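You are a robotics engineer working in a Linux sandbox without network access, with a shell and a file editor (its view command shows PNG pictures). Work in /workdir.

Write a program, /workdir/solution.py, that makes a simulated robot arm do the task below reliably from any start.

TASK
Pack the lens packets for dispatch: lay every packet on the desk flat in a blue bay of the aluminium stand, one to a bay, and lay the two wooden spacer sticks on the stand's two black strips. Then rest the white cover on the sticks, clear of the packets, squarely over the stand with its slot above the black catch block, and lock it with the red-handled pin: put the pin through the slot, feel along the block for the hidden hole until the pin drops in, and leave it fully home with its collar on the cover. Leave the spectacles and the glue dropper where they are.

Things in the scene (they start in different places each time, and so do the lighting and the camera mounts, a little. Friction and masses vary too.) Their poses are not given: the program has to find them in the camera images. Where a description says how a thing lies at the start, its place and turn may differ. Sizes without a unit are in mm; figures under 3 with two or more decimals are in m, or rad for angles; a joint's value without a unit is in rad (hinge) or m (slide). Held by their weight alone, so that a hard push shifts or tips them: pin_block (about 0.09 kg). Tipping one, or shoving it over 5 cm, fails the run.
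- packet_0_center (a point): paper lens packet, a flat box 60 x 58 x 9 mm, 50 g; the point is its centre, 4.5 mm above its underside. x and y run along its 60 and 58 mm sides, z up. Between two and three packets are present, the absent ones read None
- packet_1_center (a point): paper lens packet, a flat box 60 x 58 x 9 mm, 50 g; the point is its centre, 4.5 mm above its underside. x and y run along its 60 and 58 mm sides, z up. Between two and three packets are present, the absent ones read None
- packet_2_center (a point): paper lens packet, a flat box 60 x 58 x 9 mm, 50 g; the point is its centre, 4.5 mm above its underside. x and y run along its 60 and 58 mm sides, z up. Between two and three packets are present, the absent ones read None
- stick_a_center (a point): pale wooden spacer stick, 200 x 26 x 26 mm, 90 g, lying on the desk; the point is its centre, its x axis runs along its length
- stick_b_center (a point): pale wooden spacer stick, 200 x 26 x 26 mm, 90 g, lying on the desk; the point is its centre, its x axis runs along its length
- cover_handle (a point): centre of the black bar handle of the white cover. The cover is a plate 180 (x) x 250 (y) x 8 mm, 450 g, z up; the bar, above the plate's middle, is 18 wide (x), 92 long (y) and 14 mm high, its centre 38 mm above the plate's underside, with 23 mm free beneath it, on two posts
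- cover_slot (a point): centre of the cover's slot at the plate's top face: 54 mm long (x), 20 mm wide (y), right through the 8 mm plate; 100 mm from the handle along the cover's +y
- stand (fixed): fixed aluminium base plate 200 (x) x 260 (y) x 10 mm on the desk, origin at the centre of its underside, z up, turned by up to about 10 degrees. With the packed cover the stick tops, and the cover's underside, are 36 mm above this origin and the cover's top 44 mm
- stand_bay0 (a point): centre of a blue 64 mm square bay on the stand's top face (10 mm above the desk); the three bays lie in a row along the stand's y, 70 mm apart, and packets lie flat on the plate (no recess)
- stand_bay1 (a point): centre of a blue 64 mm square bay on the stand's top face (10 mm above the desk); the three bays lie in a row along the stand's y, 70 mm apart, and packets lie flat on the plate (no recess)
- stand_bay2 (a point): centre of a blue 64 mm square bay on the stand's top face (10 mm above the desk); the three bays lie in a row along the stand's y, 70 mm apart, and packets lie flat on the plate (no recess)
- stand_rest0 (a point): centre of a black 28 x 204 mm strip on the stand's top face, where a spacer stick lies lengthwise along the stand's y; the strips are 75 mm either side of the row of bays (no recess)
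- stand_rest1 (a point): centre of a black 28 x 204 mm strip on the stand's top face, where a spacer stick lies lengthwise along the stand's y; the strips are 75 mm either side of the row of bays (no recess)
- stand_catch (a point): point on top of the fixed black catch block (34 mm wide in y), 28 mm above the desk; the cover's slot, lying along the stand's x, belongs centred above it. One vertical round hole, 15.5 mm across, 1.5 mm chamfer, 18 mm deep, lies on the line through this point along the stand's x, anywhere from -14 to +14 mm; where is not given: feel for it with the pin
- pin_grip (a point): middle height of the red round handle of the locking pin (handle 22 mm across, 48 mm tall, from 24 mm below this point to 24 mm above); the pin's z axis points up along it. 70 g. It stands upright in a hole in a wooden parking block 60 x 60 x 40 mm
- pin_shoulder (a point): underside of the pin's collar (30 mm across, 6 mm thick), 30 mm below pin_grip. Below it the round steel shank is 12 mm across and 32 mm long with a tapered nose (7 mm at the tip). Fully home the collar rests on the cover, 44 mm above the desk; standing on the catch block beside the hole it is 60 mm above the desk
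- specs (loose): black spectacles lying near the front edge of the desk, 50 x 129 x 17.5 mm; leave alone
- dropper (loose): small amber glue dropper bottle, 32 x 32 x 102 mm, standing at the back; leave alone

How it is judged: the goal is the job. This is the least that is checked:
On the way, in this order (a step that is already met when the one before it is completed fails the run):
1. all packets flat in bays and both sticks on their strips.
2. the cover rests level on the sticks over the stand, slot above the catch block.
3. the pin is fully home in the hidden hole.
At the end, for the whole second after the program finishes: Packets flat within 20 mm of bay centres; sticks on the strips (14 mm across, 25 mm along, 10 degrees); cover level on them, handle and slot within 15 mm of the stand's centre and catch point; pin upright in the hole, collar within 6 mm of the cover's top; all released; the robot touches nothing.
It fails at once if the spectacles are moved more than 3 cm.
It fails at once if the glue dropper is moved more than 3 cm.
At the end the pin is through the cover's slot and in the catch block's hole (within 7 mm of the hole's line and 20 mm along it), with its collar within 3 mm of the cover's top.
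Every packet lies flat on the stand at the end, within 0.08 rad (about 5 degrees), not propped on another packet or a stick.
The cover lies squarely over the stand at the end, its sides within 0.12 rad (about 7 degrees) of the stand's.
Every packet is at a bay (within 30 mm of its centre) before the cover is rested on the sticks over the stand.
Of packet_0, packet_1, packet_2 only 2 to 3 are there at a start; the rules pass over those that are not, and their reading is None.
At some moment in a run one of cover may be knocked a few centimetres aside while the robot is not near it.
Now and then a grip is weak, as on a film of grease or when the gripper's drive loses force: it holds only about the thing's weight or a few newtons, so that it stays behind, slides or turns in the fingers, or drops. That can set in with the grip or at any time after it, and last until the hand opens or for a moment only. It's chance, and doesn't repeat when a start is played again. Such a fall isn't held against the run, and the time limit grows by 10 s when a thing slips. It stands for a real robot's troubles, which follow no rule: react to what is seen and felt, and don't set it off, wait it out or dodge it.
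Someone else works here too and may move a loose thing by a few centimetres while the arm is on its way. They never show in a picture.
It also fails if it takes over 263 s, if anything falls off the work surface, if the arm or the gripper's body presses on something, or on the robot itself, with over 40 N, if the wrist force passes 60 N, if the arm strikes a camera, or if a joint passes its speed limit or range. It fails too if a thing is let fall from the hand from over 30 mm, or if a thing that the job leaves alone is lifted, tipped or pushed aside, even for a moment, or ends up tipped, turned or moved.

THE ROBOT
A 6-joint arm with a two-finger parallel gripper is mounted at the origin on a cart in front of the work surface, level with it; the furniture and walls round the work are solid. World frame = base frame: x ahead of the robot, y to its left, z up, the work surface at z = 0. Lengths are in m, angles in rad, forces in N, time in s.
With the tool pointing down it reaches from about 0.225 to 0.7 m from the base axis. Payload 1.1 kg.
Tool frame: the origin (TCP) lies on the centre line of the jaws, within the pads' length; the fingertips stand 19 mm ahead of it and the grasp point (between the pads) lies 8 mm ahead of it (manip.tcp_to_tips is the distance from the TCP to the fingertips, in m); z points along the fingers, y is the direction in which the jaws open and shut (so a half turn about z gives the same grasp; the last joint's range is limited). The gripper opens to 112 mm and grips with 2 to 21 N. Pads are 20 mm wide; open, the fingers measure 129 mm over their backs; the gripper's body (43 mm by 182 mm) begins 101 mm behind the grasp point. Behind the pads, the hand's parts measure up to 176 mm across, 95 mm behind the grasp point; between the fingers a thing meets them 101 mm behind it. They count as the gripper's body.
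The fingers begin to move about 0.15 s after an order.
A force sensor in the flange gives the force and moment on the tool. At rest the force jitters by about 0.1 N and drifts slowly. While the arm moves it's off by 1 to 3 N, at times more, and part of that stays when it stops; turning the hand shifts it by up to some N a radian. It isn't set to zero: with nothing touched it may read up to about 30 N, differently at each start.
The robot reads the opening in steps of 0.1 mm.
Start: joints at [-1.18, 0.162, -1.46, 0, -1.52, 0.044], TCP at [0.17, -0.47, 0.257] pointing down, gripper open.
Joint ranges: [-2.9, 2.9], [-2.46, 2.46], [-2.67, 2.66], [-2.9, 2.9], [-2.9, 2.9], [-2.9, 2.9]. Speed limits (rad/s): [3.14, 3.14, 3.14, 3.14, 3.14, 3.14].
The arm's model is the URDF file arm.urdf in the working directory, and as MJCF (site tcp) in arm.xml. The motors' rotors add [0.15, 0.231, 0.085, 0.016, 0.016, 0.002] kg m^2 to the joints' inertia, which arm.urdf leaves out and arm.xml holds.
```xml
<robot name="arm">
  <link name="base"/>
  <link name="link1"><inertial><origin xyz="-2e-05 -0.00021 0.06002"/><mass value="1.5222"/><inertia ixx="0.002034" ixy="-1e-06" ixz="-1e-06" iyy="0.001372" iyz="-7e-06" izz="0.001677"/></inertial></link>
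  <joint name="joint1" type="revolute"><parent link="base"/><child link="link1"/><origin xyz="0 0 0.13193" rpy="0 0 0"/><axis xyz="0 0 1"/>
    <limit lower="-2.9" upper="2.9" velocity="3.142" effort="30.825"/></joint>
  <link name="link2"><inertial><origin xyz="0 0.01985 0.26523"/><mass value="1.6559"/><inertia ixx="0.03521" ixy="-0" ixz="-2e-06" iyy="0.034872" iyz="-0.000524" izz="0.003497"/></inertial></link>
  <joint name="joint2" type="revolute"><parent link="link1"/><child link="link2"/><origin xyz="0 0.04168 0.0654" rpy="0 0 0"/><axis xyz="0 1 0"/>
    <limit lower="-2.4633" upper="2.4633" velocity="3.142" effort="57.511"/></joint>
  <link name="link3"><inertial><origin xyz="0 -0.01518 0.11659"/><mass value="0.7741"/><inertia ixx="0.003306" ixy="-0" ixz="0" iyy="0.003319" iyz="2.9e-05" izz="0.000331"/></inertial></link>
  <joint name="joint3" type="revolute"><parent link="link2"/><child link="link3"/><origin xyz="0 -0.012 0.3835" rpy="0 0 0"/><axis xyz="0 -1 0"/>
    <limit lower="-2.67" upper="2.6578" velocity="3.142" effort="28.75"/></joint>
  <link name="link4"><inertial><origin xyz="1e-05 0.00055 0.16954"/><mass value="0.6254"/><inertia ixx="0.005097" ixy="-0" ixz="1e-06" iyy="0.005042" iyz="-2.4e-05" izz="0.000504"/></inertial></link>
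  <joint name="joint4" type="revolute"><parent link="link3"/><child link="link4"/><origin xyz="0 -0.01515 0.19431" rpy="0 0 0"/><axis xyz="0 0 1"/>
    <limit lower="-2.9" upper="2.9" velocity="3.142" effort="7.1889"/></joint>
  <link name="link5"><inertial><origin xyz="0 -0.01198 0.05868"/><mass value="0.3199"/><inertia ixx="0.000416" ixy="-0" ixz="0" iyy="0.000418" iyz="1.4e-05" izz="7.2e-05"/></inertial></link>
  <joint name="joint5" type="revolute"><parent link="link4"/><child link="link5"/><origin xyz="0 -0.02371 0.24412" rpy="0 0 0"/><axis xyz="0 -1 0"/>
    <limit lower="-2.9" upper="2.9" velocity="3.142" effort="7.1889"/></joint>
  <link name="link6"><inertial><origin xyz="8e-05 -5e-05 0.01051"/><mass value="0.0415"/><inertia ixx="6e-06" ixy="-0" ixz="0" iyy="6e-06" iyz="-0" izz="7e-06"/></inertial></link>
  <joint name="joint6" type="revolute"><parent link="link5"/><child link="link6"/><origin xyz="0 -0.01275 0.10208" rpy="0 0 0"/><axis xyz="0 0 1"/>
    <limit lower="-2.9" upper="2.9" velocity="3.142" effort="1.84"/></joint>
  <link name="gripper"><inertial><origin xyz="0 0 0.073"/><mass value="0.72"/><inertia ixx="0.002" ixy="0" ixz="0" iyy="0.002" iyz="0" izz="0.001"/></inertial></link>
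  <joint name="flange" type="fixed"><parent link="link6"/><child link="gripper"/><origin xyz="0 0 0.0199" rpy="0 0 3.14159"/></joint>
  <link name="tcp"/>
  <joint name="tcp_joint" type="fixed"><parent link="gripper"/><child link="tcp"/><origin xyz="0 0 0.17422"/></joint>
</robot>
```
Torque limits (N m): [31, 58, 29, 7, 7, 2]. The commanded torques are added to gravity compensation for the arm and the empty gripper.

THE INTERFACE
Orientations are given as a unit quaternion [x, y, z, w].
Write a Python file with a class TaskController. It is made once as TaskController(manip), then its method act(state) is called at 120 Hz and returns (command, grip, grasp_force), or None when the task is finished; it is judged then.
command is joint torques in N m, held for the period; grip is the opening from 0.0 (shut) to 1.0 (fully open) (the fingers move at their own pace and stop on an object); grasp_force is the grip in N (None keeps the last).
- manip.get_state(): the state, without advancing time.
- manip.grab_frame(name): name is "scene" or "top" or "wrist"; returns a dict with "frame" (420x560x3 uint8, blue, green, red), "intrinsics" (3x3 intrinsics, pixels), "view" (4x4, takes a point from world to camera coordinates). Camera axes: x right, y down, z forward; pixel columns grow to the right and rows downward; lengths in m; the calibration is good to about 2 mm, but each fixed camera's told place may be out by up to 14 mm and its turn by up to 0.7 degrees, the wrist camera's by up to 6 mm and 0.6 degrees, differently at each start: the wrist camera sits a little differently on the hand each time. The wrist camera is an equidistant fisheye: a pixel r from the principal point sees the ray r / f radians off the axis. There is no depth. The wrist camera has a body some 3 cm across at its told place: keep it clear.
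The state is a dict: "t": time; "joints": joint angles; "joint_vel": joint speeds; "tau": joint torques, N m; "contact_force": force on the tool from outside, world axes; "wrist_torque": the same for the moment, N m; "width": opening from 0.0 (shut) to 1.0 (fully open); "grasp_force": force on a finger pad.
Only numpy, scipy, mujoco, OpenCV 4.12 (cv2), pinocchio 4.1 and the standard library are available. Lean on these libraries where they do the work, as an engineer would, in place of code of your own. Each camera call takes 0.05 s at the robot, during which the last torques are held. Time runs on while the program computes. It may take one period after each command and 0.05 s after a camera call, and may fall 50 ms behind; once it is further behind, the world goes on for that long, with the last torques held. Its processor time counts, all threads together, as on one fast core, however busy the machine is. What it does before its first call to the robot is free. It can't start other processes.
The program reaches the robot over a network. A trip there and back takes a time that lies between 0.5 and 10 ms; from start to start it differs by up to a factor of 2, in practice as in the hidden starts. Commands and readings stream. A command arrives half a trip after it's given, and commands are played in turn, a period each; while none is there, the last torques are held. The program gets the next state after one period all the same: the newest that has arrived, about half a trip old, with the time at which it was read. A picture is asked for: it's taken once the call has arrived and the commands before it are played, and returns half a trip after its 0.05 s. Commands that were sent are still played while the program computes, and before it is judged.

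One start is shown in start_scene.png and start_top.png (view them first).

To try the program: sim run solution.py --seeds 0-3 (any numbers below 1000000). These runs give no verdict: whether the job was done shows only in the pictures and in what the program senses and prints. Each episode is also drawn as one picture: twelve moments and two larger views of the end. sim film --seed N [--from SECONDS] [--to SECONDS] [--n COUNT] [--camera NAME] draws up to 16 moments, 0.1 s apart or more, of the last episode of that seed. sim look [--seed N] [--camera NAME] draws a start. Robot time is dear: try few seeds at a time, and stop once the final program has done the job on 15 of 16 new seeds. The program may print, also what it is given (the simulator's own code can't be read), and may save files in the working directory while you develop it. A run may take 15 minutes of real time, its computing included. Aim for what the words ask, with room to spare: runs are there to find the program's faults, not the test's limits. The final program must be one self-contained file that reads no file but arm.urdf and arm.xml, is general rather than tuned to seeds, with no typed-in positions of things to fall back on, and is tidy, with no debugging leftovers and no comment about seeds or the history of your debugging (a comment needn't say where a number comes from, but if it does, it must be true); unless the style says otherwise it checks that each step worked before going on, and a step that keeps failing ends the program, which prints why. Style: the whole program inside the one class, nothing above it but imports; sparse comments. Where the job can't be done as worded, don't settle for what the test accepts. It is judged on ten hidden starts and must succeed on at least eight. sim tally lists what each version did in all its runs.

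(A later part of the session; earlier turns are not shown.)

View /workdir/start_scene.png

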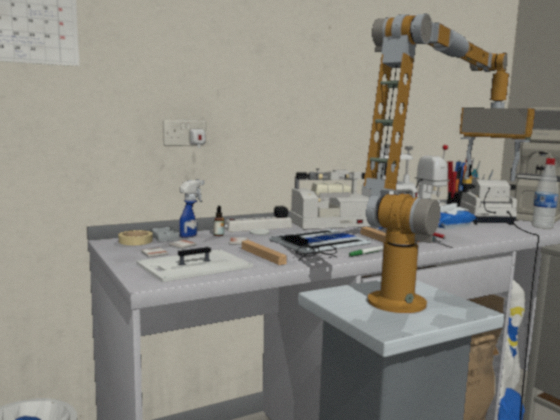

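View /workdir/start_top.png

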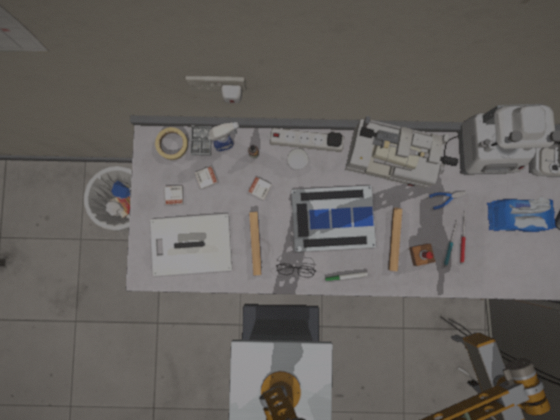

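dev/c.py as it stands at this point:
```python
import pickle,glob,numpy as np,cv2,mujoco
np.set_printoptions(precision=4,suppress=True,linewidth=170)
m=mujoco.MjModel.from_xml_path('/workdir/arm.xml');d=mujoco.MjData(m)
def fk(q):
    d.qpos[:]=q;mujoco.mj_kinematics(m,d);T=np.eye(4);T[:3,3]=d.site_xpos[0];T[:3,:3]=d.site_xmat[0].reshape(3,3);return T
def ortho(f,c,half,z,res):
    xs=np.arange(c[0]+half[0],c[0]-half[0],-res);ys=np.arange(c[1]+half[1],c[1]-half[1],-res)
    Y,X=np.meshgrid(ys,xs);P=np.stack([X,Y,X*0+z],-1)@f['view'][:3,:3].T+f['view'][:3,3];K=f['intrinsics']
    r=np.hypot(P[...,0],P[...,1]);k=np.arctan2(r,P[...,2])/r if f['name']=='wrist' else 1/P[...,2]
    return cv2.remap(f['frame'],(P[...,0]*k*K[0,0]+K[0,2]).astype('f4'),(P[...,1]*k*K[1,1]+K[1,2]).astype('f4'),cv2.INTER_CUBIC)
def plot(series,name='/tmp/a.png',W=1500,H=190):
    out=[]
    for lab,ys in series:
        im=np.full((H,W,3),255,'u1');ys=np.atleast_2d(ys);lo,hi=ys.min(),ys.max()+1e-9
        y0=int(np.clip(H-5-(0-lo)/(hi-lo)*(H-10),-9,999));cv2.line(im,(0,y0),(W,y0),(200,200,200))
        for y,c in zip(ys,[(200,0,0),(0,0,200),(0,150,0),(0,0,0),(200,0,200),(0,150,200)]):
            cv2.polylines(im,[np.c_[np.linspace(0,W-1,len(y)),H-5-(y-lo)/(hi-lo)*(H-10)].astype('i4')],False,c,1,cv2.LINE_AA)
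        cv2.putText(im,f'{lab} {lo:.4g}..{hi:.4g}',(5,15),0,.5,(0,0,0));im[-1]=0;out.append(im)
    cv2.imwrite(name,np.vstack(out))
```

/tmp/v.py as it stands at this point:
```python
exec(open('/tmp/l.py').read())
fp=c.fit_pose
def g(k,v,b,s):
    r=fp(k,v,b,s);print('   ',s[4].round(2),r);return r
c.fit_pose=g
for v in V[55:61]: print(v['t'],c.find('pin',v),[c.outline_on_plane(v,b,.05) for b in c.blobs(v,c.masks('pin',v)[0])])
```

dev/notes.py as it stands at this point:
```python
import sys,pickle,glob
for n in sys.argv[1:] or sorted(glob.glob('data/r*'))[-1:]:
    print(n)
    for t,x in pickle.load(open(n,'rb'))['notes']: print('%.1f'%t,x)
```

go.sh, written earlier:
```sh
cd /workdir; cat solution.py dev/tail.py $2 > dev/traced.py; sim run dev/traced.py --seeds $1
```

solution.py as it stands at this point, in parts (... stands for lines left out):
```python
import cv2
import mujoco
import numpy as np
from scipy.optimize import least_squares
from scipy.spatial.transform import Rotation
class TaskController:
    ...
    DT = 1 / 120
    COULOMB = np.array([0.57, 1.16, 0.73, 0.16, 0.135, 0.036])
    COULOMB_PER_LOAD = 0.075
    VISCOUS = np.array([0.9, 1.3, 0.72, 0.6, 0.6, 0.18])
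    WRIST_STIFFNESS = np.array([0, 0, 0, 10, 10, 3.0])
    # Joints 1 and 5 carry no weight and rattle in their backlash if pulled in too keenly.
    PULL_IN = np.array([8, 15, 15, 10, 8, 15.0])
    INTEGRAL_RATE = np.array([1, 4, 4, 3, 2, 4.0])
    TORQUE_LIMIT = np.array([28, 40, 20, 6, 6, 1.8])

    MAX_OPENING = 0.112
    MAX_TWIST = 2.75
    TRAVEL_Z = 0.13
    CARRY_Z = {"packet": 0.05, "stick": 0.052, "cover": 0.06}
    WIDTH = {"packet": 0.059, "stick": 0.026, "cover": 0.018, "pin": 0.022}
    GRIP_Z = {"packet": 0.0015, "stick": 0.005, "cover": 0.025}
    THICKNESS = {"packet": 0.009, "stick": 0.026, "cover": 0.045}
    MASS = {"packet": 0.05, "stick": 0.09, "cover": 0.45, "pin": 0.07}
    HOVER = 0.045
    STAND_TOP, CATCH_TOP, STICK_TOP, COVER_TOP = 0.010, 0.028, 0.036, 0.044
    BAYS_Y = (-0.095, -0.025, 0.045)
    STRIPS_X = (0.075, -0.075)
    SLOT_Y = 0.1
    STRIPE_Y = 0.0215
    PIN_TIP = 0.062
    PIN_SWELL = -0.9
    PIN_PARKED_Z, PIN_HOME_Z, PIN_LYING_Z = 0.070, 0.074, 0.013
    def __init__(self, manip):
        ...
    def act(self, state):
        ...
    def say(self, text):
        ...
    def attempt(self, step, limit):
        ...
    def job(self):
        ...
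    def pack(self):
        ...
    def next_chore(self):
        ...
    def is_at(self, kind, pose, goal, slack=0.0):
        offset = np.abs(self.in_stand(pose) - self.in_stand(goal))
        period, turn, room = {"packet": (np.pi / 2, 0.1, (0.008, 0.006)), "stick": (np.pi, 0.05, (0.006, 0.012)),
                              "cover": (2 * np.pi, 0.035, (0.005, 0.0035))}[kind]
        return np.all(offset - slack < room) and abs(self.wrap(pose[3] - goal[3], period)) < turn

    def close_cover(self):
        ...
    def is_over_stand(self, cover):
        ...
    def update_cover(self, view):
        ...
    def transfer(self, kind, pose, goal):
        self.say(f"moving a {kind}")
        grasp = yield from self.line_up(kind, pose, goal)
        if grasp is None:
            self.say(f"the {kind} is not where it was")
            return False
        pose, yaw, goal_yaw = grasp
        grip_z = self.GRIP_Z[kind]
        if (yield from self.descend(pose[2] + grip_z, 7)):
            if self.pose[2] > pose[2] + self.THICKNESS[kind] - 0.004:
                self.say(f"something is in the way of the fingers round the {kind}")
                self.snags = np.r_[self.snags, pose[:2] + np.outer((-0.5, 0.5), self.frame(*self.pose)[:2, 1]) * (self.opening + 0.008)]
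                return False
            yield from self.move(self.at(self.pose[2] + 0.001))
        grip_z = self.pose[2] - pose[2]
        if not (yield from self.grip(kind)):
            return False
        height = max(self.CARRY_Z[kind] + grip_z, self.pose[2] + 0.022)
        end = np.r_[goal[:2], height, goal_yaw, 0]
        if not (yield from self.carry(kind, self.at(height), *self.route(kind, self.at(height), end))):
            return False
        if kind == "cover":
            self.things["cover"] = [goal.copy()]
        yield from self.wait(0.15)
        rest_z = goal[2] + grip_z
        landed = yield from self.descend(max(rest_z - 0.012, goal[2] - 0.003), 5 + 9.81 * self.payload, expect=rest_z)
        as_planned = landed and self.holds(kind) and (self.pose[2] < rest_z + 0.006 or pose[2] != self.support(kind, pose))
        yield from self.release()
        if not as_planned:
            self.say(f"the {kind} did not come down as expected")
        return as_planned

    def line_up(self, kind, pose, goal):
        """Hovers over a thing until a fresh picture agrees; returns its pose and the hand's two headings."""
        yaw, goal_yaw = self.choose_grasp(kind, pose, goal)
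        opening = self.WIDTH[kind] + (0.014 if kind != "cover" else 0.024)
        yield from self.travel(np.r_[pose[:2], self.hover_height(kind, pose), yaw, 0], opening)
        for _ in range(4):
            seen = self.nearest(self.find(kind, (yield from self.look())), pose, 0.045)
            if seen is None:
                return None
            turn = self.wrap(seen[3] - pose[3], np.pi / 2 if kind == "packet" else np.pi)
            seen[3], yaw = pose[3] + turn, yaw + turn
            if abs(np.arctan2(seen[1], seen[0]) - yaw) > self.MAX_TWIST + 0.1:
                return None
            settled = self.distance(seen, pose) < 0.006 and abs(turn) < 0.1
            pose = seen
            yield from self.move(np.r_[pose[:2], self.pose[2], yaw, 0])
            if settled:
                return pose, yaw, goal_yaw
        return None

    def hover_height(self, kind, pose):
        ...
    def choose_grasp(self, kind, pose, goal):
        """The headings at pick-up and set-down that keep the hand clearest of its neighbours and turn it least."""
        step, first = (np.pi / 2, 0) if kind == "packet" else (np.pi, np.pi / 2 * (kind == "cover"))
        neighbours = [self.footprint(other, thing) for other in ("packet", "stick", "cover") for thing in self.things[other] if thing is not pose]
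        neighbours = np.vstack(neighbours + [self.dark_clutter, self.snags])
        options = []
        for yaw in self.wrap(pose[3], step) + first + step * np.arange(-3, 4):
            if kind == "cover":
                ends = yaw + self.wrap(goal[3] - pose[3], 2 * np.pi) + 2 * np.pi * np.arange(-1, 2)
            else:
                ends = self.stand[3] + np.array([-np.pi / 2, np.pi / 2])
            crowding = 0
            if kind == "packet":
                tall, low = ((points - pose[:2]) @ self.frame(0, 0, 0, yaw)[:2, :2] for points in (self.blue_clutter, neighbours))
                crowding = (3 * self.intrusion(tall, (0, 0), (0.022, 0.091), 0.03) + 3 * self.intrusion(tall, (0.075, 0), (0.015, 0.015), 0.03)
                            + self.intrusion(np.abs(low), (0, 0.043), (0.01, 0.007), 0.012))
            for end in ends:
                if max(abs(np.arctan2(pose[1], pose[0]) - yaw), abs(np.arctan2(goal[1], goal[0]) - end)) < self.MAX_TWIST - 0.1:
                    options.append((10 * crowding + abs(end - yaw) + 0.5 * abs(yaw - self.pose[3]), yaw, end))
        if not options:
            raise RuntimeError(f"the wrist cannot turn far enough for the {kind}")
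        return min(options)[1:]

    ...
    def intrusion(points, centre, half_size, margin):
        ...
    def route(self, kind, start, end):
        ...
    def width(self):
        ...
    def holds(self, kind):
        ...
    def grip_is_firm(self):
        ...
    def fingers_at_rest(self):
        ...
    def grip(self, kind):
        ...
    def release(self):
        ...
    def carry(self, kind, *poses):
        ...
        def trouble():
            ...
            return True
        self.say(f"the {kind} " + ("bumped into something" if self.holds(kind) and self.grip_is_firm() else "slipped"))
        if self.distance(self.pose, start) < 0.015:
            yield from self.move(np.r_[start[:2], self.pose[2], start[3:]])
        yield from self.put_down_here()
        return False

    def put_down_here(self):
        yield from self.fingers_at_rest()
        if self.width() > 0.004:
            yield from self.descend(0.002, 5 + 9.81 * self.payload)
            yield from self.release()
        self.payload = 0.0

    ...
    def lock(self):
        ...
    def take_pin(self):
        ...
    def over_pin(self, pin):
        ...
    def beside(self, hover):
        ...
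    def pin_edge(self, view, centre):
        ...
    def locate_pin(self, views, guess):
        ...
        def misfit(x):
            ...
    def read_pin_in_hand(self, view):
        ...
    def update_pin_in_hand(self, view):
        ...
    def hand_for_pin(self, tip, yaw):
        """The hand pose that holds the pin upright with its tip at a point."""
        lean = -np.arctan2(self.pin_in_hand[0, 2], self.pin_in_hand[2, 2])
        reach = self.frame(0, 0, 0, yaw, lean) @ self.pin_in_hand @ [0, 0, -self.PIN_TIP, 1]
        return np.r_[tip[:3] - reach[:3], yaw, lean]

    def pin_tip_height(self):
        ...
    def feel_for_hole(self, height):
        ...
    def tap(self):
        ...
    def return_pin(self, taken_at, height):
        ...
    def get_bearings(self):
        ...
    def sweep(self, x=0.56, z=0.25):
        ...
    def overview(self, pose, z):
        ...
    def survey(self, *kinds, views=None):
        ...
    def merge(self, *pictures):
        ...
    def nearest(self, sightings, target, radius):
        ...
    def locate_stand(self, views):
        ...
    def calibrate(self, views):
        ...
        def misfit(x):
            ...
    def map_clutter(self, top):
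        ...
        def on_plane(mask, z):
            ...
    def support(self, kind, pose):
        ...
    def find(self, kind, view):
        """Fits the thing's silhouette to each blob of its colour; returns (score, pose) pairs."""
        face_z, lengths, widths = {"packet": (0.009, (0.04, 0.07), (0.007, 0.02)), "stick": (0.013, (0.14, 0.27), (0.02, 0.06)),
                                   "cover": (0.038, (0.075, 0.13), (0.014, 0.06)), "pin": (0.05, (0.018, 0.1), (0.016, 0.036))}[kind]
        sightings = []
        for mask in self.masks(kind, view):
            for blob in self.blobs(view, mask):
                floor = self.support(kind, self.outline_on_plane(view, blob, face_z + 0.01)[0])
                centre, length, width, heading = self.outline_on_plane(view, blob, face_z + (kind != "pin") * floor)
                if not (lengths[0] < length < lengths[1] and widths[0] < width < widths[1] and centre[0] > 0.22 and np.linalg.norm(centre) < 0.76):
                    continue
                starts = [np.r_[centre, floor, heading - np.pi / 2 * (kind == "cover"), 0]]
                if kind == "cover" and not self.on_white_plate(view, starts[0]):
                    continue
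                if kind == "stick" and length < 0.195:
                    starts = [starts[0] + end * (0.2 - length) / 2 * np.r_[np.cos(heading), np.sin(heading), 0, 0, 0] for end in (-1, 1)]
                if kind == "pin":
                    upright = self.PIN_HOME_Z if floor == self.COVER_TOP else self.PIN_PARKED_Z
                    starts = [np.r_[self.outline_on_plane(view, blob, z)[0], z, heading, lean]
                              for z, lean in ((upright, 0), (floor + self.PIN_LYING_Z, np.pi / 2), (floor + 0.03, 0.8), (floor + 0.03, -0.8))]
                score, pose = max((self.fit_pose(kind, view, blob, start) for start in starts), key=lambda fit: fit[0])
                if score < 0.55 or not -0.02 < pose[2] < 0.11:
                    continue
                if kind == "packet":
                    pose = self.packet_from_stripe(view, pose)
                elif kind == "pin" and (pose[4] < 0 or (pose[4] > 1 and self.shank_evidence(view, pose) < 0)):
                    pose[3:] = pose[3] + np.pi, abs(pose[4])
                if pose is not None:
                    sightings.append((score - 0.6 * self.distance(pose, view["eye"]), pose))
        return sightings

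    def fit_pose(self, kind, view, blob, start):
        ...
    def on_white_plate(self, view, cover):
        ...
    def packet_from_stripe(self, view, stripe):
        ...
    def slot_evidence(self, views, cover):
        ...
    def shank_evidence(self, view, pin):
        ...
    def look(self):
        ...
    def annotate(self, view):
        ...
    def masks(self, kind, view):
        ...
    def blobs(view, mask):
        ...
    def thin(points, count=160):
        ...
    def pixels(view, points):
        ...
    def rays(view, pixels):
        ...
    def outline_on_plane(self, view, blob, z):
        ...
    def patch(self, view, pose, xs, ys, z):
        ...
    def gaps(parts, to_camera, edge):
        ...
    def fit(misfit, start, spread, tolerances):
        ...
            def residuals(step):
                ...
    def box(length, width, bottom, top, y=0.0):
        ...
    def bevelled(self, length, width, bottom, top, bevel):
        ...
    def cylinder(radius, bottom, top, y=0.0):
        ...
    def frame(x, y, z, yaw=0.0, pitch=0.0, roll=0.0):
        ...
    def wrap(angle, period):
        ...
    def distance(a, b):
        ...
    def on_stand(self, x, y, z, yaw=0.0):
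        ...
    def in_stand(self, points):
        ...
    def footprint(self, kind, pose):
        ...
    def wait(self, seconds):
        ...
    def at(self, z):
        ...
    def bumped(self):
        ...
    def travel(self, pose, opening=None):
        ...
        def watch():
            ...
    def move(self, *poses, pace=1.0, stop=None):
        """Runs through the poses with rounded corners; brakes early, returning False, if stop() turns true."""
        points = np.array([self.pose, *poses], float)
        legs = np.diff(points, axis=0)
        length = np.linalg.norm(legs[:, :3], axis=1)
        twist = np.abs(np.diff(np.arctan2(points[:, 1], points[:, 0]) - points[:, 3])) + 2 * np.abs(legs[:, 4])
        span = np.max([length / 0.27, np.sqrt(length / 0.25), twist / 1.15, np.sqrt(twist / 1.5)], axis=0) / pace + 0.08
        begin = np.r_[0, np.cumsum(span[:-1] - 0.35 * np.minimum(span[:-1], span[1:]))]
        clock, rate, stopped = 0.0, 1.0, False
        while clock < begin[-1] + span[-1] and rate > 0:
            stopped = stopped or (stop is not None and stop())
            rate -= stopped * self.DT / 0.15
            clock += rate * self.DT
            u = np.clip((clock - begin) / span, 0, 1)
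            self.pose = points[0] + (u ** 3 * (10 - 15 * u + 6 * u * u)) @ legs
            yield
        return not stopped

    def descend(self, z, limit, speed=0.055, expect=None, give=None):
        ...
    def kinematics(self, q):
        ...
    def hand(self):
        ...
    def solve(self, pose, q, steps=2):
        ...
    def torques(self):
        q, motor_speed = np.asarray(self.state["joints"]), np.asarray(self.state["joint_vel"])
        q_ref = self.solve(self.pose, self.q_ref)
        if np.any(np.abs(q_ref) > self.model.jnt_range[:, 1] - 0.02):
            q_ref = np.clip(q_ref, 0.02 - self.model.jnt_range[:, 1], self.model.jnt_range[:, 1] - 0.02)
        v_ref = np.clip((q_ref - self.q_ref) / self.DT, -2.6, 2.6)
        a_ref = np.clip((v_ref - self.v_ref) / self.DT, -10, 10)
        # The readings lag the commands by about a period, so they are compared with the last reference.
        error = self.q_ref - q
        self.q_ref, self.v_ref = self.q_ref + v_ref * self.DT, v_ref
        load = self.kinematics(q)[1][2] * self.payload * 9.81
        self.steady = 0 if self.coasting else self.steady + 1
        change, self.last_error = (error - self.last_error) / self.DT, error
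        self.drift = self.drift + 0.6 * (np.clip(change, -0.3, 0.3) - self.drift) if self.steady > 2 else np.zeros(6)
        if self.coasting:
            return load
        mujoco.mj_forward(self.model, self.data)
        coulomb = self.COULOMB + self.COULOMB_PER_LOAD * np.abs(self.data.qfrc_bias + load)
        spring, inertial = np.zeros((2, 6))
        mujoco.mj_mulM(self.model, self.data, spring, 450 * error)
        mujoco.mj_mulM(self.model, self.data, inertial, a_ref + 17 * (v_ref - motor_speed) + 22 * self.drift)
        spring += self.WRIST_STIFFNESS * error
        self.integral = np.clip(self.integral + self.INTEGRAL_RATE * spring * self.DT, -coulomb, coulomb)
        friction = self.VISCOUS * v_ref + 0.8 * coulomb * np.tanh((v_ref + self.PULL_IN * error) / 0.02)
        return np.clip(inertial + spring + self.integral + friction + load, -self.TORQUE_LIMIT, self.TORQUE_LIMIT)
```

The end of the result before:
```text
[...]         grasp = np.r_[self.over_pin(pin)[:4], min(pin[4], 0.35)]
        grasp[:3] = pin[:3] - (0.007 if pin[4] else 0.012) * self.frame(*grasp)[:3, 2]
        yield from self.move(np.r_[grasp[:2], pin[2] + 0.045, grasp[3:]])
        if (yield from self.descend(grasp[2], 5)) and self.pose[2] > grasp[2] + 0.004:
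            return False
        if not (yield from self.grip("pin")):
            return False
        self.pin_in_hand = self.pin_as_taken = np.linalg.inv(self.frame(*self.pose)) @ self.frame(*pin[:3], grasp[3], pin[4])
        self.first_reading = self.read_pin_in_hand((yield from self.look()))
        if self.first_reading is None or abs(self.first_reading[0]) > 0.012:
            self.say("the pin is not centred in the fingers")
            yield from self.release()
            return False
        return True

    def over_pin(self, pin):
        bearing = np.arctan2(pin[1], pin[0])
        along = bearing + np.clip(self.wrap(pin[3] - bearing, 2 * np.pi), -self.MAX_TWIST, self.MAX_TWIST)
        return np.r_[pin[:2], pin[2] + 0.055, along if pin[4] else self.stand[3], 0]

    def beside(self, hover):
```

```bash
cd /workdir; cat > /tmp/v.py <<'EOF'
import sys;sys.path.insert(0,'dev')
from c import *
L=pickle.load(open(sorted(glob.glob('data/r*'))[-1],'rb'))['log']
i=np.where(abs(L[:,7:13]).max(1)>2.25)[0]
for r in L[i[::5]]: print(r[0],r[1:7].round(2),r[7:13].round(2),r[19:24].round(2))
print(abs(L[:,1:7]).max(0))
EOF
python /tmp/v.py; sed -n '/def beside/,$p' solution.py | sed -n '/def get_bearings/,/def find/p'
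```

```text
[1.1804 0.8757 2.1555 1.1111 1.6863 2.5047]
    def get_bearings(self):
        """Finds the stand, calibrates the wrist camera on its bays and takes stock of the desk."""
        wrist = self.manip.grab_frame("wrist")
        self.mount = np.linalg.inv(wrist["view"] @ self.hand())
        top = self.manip.grab_frame("top")
        views = yield from self.sweep()
        self.white = np.median([view["tint"] for view in views], axis=0)
        self.stand = self.locate_stand(views)
        close_views = []
        for turn in (np.pi / 2, 0, -np.pi / 2):
            pose = self.on_stand(-0.04 * np.cos(turn), self.BAYS_Y[1] - 0.035 * np.sin(turn), 0.075, turn)
            yield from self.move(pose) if close_views else self.travel(pose, self.MAX_OPENING)
            close_views.append((yield from self.look()))
        self.calibrate(views + close_views)
        self.map_clutter(top)
        yield from self.survey("packet", "stick", "cover", "pin", views=[self.annotate(view) for view in views])
        self.say(f"found {len(self.things['packet'])} packets, both sticks, the cover and the pin")

    def sweep(self, x=0.56, z=0.25):
        views = []
        for y in np.array([-0.33, -0.11, 0.11, 0.33])[::1 if self.pose[1] < 0.11 else -1]:
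            yield from self.travel(np.array([x, y, z, 0, 0]), 0.0)
            views.append((yield from self.look()))
        return views

    def overview(self, pose, z):
        return np.r_[pose[:2] - 0.065 * np.array([np.cos(self.stand[3]), np.sin(self.stand[3])]), z, self.stand[3], 0]

    def survey(self, *kinds, views=None):
        views = views or (yield from self.sweep())
        for fallback in ((0.46, 0.2), (0.54, 0.17), None):
            sightings = {kind: [self.find(kind, view) for view in views] for kind in kinds}
            found = {kind: self.merge(*sightings[kind]) for kind in kinds}
            if "packet" in kinds:
                self.expected["packet"] = min(3, max(self.expected["packet"], *(len(self.merge(picture)) for picture in sightings["packet"])))
            self.hidden = [kind for kind in kinds if len(found[kind]) < self.expected[kind]]
            known = bool(self.things)
            if known or not self.hidden:
                for kind in set(kinds) - set(self.hidden):
                    self.things[kind] = found[kind][:3 if kind == "packet" else self.expected[kind]]
            # A packet may lie under a stick or the other way round; the upper one is then moved first.
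            if not self.hidden or (known and self.hidden in (["packet"], ["stick"]) and self.next_chore()):
                break
            if fallback is None:
                raise RuntimeError(f"a {self.hidden[0]} is nowhere to be seen")
            views = views + (yield from self.sweep(*fallback))
        if "cover" in kinds:
            cover = self.things["cover"][0]
            if abs(self.slot_evidence(views, cover)) < 0.8:
                yield from self.travel(self.overview(cover, 0.18))
                views = views + [(yield from self.look())]
            cover[3] += np.pi * (self.slot_evidence(views, cover) < 0)

    def merge(self, *pictures):
        """The best sighting of each thing, allowing for its having been moved between two pictures."""
        kept = []
        sightings = [(score, number, pose) for number, picture in enumerate(pictures) for score, pose in picture]
        for _, number, pose in sorted(sightings, key=lambda sighting: -sighting[0]):
            if all(self.distance(pose, other) > (0.02 if source == number else 0.055) for source, other in kept):
                kept.append((number, pose))
        return [pose for _, pose in kept]

    def nearest(self, sightings, target, radius):
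        poses = [pose for pose in self.merge(sightings) if self.distance(pose, target) < radius]
        return min(poses, key=lambda pose: self.distance(pose, target), default=None)

    def locate_stand(self, views):
        best = None
        for view in views:
            squares = [self.outline_on_plane(view, blob, self.STAND_TOP) for blob in self.blobs(view, self.masks("bays", view)[0])]
            centres = sorted((centre for centre, length, width, _ in squares if 0.056 < width and length < 0.075), key=lambda c: c[1])
            if len(centres) == 3 and abs(self.distance(centres[0], centres[2]) - 0.14) < 0.012:
                row = centres[2] - centres[0]
                best = np.r_[centres[1] - self.BAYS_Y[1] * row / np.linalg.norm(row), 0, np.arctan2(-row[0], row[1]), 0]
        if best is None:
            raise RuntimeError("cannot see the stand's three bays")
        return best

    def calibrate(self, views):
        """Solves for the wrist camera's true mounting together with the stand's pose."""
        sightings = []
        for view in views:
            blobs = [blob for blob in self.blobs(view, self.masks("bays", view)[0])
                     if np.all(np.abs(self.in_stand(self.outline_on_plane(view, blob, self.STAND_TOP)[0]) - (0, self.BAYS_Y[1])) < (0.04, 0.11))]
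            if blobs:
                sightings.append((view, self.rays(view, self.thin(np.vstack(blobs), 300))))

        def misfit(x):
            stand = self.frame(x[6], x[7], 0, x[8])
            return np.concatenate([self.gaps(self.shapes["bays"], self.frame(*x[:6]) @ view["view"] @ stand, edge) * view["focal"] - x[9]
                                   for view, edge in sightings])

        x = np.r_[np.zeros(6), self.stand[[0, 1, 3]], 0]
        spread = np.array([0.004] * 3 + [0.007] * 3 + [0.05, 0.05, 0.2, 1])
        x, quality = self.fit(misfit, x, spread, tolerances=(8, 1))
        if quality < 0.7:
            raise RuntimeError("the wrist camera's views of the stand do not agree")
        self.correction, self.stand = self.frame(*x[:6]), np.array([x[6], x[7], 0, x[8], 0])

    def map_clutter(self, top):
        """Notes from overhead where the blue spray bottle and dark things such as the dropper stand."""
        image = cv2.GaussianBlur(top["frame"].astype(np.float32), (0, 0), 0.8) / self.white
        camera = np.linalg.inv(top["view"])

        def on_plane(mask, z):
            rows, columns = np.nonzero(mask)
            rays = np.c_[columns, rows, np.ones(len(rows))] @ np.linalg.inv(top["intrinsics"]).T @ camera[:3, :3].T
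            return camera[:2, 3] + rays[:, :2] * (z - camera[2, 3]) / rays[:, 2:]

        blue = image[..., 0] - image[..., 2] > 0.2 * (image[..., 0] + image[..., 2]) + 4
        bays = on_plane(blue, self.STAND_TOP)
        bays = bays[np.all(np.abs(self.in_stand(bays)) < (0.08, 0.17), axis=1)]
        shift = self.on_stand(0, self.BAYS_Y[1], 0)[:2] - bays.mean(0) if len(bays) else 0
        grey = image.mean(2)
        behind = lambda points: points[(points[:, 0] > self.stand[0] + 0.1) & (points[:, 0] < 0.9)]
        self.blue_clutter = behind(on_plane(blue, 0.05) + shift)
        self.dark_clutter = behind(on_plane(grey < 0.35 * np.percentile(grey, 90), 0.06) + shift)

    def support(self, kind, pose):
        x, y = np.abs(self.in_stand(pose))
        if kind == "cover":
            return self.STICK_TOP if x < 0.02 and y < 0.09 else 0.0
        if kind == "pin" and "cover" in self.things and self.distance(self.things["cover"][0], self.stand) < 0.05 and x < 0.09 and y < 0.125:
            return self.COVER_TOP
        return self.STAND_TOP if x < 0.1 and y < 0.13 else 0.0

    def find(self, kind, view):
```

```bash
cd /workdir; cat > /tmp/v.py <<'EOF'
import sys;sys.path.insert(0,'dev')
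from c import *
L=pickle.load(open(sorted(glob.glob('data/r*'))[-1],'rb'))['log'].astype(float)
v=np.diff(L[:,1:7],axis=0)/np.maximum(np.diff(L[:,0]),1/120)[:,None]
for i in np.argsort(-abs(v).max(1))[:5]: print(L[i,0].round(2),v[i].round(2),L[i,7:13].round(2),L[i,19:24].round(2))
EOF
python /tmp/v.py
cat > /tmp/e1.py <<'EOF'
exec(open('/tmp/e.py').read())
between("        best = None\n","    def calibrate",'''        squares = [[self.outline_on_plane(view, blob, self.STAND_TOP) for blob in self.blobs(view, self.masks("bays", view)[0])] for view in views]
        bays = self.merge(*([(-abs(length - 0.064) - abs(width - 0.064), centre) for centre, length, width, _ in picture
                             if 0.056 < width and length < 0.075] for picture in squares))
        for first in bays:
            for last in bays:
                row, middle = last - first, (last + first) / 2
                if row[1] > 0.12 and abs(np.linalg.norm(row) - 0.14) < 0.015 and any(self.distance(bay, middle) < 0.012 for bay in bays):
                    return np.r_[middle - self.BAYS_Y[1] * row / np.linalg.norm(row), 0, np.arctan2(-row[0], row[1]), 0]
        raise RuntimeError("cannot see the stand's three bays")

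''')
between('''        if kind == "pin" and "cover" in''','''        return self.STAND_TOP if''','''        for cover in self.things.get("cover", []):
            if np.all(np.abs((pose[:2] - cover[:2]) @ self.frame(*cover)[:2, :2]) < (0.09, 0.125)) and (kind == "pin" or cover[2] == 0):
                return cover[2] + self.COVER_TOP - self.STICK_TOP
''')
rep('''        """Notes from''','''        """Notes from''')
rep('''    def support(self, kind, pose):
''','''    def support(self, kind, pose):
        """The height of the surface that a thing at this place would rest on."""
''')
rep("self.PIN_HOME_Z if floor == self.COVER_TOP else","self.PIN_HOME_Z if floor > self.STICK_TOP else")
rep("(0.008, 0.006))","(0.008, 0.0045))")
rep("MAX_TWIST = 2.75","MAX_TWIST = 2.65")
rep("< self.MAX_TWIST - 0.1:","< self.MAX_TWIST:")
rep("> self.MAX_TWIST + 0.1:","> self.MAX_TWIST + 0.15:")
between("        q_ref = self.solve(self.pose, self.q_ref)\n        if","        v_ref = np.clip",'''        reach = self.model.jnt_range[:, 1] - 0.05
        q_ref = np.clip(self.solve(self.pose, self.q_ref), -reach, reach)
''')
rep("-2.6, 2.6)","-2.3, 2.3)")
rep("twist / 1.15","twist / 1.05")
rep("lean = -np.arctan2(self.pin_in_hand[0, 2], self.pin_in_hand[2, 2])","lean = np.clip(-np.arctan2(self.pin_in_hand[0, 2], self.pin_in_hand[2, 2]), -1.5, 0.6)")
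rep('''            if self.pose[2] > pose[2] + self.THICKNESS[kind] - 0.004:
''','''            first_time = not any(self.distance(snag, pose) < 0.05 for snag in self.snags)
            if first_time and self.pose[2] > pose[2] + self.THICKNESS[kind] - 0.004:
''')
rep('''self.descend(max(rest_z - 0.012, goal[2] - 0.003), 5 + 9.81 * self.payload, expect=rest_z)''','''self.set_down(max(rest_z - 0.012, goal[2] - 0.003), rest_z)''')
rep('''self.descend(0.002, 5 + 9.81 * self.payload)''','''self.set_down(0.002, 0.002)''')
rep('''    def put_down_here''','''    def set_down(self, lowest, expect):
        """Lowers the load until it is supported. A touch higher than expected must be felt twice, lest it be noise."""
        touched = np.inf
        while (yield from self.descend(lowest, 5 + 9.81 * self.payload, expect=expect)):
            if self.pose[2] < expect + 0.004 or self.pose[2] > touched - 0.002:
                return True
            touched = self.pose[2]
            yield from self.move(self.at(touched + 0.002))
        return False

    def put_down_here''')
rep('''        if kind == "cover":
            self.things["cover"] = [goal.copy()]
''','''        if kind == "cover":
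            self.things["cover"] = [goal.copy()]
''')
save()
EOF
python /tmp/e1.py; python dev/off.py | grep -c . ; sh dev/go.sh 10-13 | grep -v '^    \['; python dev/notes.py $(ls data/r* | tail -4) | grep -v 'descend to\|grip .* 21.0\|reading\|moving a\|in hand\|locate_pin'
```

```text
155.18 [-0.62 -0.09  0.35  1.55 -0.03 -2.58] [-0.62 -0.09  0.34  1.44 -0.02 -2.14] [ 0.5  -0.09  0.16 -0.61 -0.57]
155.19 [-0.61 -0.06  0.37  1.53 -0.08 -2.56] [-0.62 -0.07  0.36  1.43 -0.06 -2.09] [ 0.5  -0.09  0.16 -0.6  -0.56]
155.18 [-0.61 -0.08  0.36  1.55 -0.05 -2.55] [-0.62 -0.08  0.35  1.43 -0.03 -2.12] [ 0.5  -0.09  0.16 -0.61 -0.57]
155.2 [-0.62 -0.05  0.38  1.54 -0.12 -2.55] [-0.63 -0.06  0.37  1.42 -0.08 -2.06] [ 0.5  -0.09  0.16 -0.6  -0.56]
155.17 [-0.62 -0.1   0.34  1.56 -0.01 -2.53] [-0.62 -0.11  0.34  1.44 -0.   -2.13] [ 0.5  -0.09  0.16 -0.62 -0.58]
244
seed 10: ran (84.15 s, 3.74 s of it while the program computed)
  peaks (forces smoothed over 0.04 s; joint_speed as a share of its limit): {'wrist_N': 6.25, 'joint_speed': 0.62}; upsets: ['cover knocked at 51.7 s']
  printed:
    data/r1799221124.49.pkl
seed 11: ran (95.44 s, 3.55 s of it while the program computed)
  peaks (forces smoothed over 0.04 s; joint_speed as a share of its limit): {'wrist_N': 5.97, 'joint_speed': 0.62}; upsets: ['cover knocked at 28.5 s']
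  printed:
    data/r1799221159.70.pkl
seed 12: ran (103.27 s, 3.86 s of it while the program computed)
  peaks (forces smoothed over 0.04 s; joint_speed as a share of its limit): {'wrist_N': 6.29, 'joint_speed': 0.62}; upsets: ['cover knocked at 10.5 s']
  printed:
    data/r1799221157.74.pkl
seed 13: ran (85.68 s, 3.08 s of it while the program computed)
  peaks (forces smoothed over 0.04 s; joint_speed as a share of its limit): {'wrist_N': 6.69, 'joint_speed': 0.83}; upsets: ['packet_0 was moved 32 mm at 4.0 s', 'cover knocked at 53.2 s']
  printed:
    data/r1799221144.78.pkl
seed 10 drawn, picture: /workdir/pics/film_16_10.png
seed 11 drawn, picture: /workdir/pics/film_16_11.png
seed 12 drawn, picture: /workdir/pics/film_16_12.png
seed 13 drawn, picture: /workdir/pics/film_16_13.png
4 run
data/r1799221124.49.pkl
12.6   survey pa[58, 435, 0, -16, 0] pa[113, 328, 0, 62, 0] st[0, 203, 0, 15, 0] st[-128, -330, 0, 50, 0] co[-113, 404, 0, -16, 0] pi[-43, -368, 70, 45, 0]
12.6 found 2 packets, both sticks, the cover and the pin
55.5   survey pa[0, -25, 10, 0, 0] pa[0, -94, 10, 0, 0] st[75, 0, 10, 90, 0] st[-75, 0, 10, 90, 0] co[-81, 471, 0, -16, 0]
55.5 2 packets and both sticks are in place
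66.9   cover True [-0.2  0.9] z 36.0 yaw 0.006
66.9 the cover is seated
66.9 fetching the pin
74.3   cover True [0.1 1.6] z 36.0 yaw 0.005
79.5 the pin dropped in +6 mm along the block
81.7   cover True [-0.2  1. ] z 36.0 yaw 0.005
81.7 done: packed, covered and locked
data/r1799221144.78.pkl
12.7   survey pa[63, 447, 0, -136, 0] pa[75, 176, 0, -131, 0] st[-71, -382, 0, 179, 0] st[32, 287, 0, 51, 0] co[-113, 417, 0, -11, 0] pi[-9, -260, 70, 62, 0]
12.7 found 2 packets, both sticks, the cover and the pin
54.9   survey pa[0, -25, 10, -180, 0] pa[0, -95, 10, -90, 0] st[75, 1, 10, 90, 0] st[-74, 0, 10, 90, 0] co[-95, 380, 0, -11, 0]
54.9 2 packets and both sticks are in place
65.8   cover True [-0.2 -1.4] z 36.0 yaw -0.000
65.8 the cover is seated
65.8 fetching the pin
72.7   cover True [-0.  -0.9] z 36.0 yaw 0.005
81.8 the pin dropped in -12 mm along the block
84.0   cover True [-0.2 -1.3] z 36.0 yaw 0.000
84.0 done: packed, covered and locked
data/r1799221157.74.pkl
12.5   survey pa[14, 444, 0, -69, 0] pa[95, 208, 0, 71, 0] pa[66, 334, 0, 124, 0] st[-123, 173, 0, 27, 0] st[-69, -287, 0, 158, 0] co[-145, 402, 0, 28, 0] pi[-107, -384, 70, 45, 0]
12.5 found 3 packets, both sticks, the cover and the pin
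34.6 something is in the way of the fingers round the packet
40.2   survey pa[14, 444, 0, -69, 0] pa[0, -24, 10, 90, 0] pa[0, -96, 10, 90, 0] st[-123, 173, 0, 27, 0] st[-69, -287, 0, 158, 0]
72.6   survey pa[0, -24, 10, 90, 0] pa[0, -96, 10, 90, 0] pa[0, 45, 10, 0, 0] st[75, -1, 10, 90, 0] st[-75, 1, 10, 90, 0] co[-128, 433, 0, 28, 0]
72.6 3 packets and both sticks are in place
84.3   cover True [-0.   0.5] z 36.0 yaw 0.000
84.3 the cover is seated
84.3 fetching the pin
91.8   cover True [0.2 1.1] z 36.0 yaw -0.001
99.6 the pin dropped in -6 mm along the block
101.8   cover True [0.2 0.5] z 36.0 yaw -0.003
101.8 done: packed, covered and locked
data/r1799221159.70.pkl
12.6   survey pa[19, 434, 0, -103, 0] pa[15, 328, 0, 20, 0] st[-119, 218, 0, 14, 0] st[-17, -227, 0, 145, 0] co[-170, 434, 0, 6, 0] pi[-49, -338, 70, 39, 0]
12.6 found 2 packets, both sticks, the cover and the pin
43.8 the stick bumped into something
51.4   survey pa[0, -25, 10, -90, 0] pa[0, -95, 10, 0, 0] st[75, -1, 10, 90, 0] st[-119, 219, 0, 14, 0]
64.8   survey pa[0, -25, 10, -90, 0] pa[0, -95, 10, 0, 0] st[75, -1, 10, 90, 0] st[-75, 0, 10, 90, 0] co[-188, 463, 0, 6, 0]
64.8 2 packets and both sticks are in place
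76.6   cover True [ 0.  -1.1] z 36.0 yaw -0.001
76.6 the cover is seated
76.6 fetching the pin
83.8   cover True [ 0.1 -1.2] z 36.0 yaw 0.001
91.7 the pin dropped in -6 mm along the block
93.9   cover True [ 0.1 -1. ] z 36.0 yaw -0.003
93.9 done: packed, covered and locked
```

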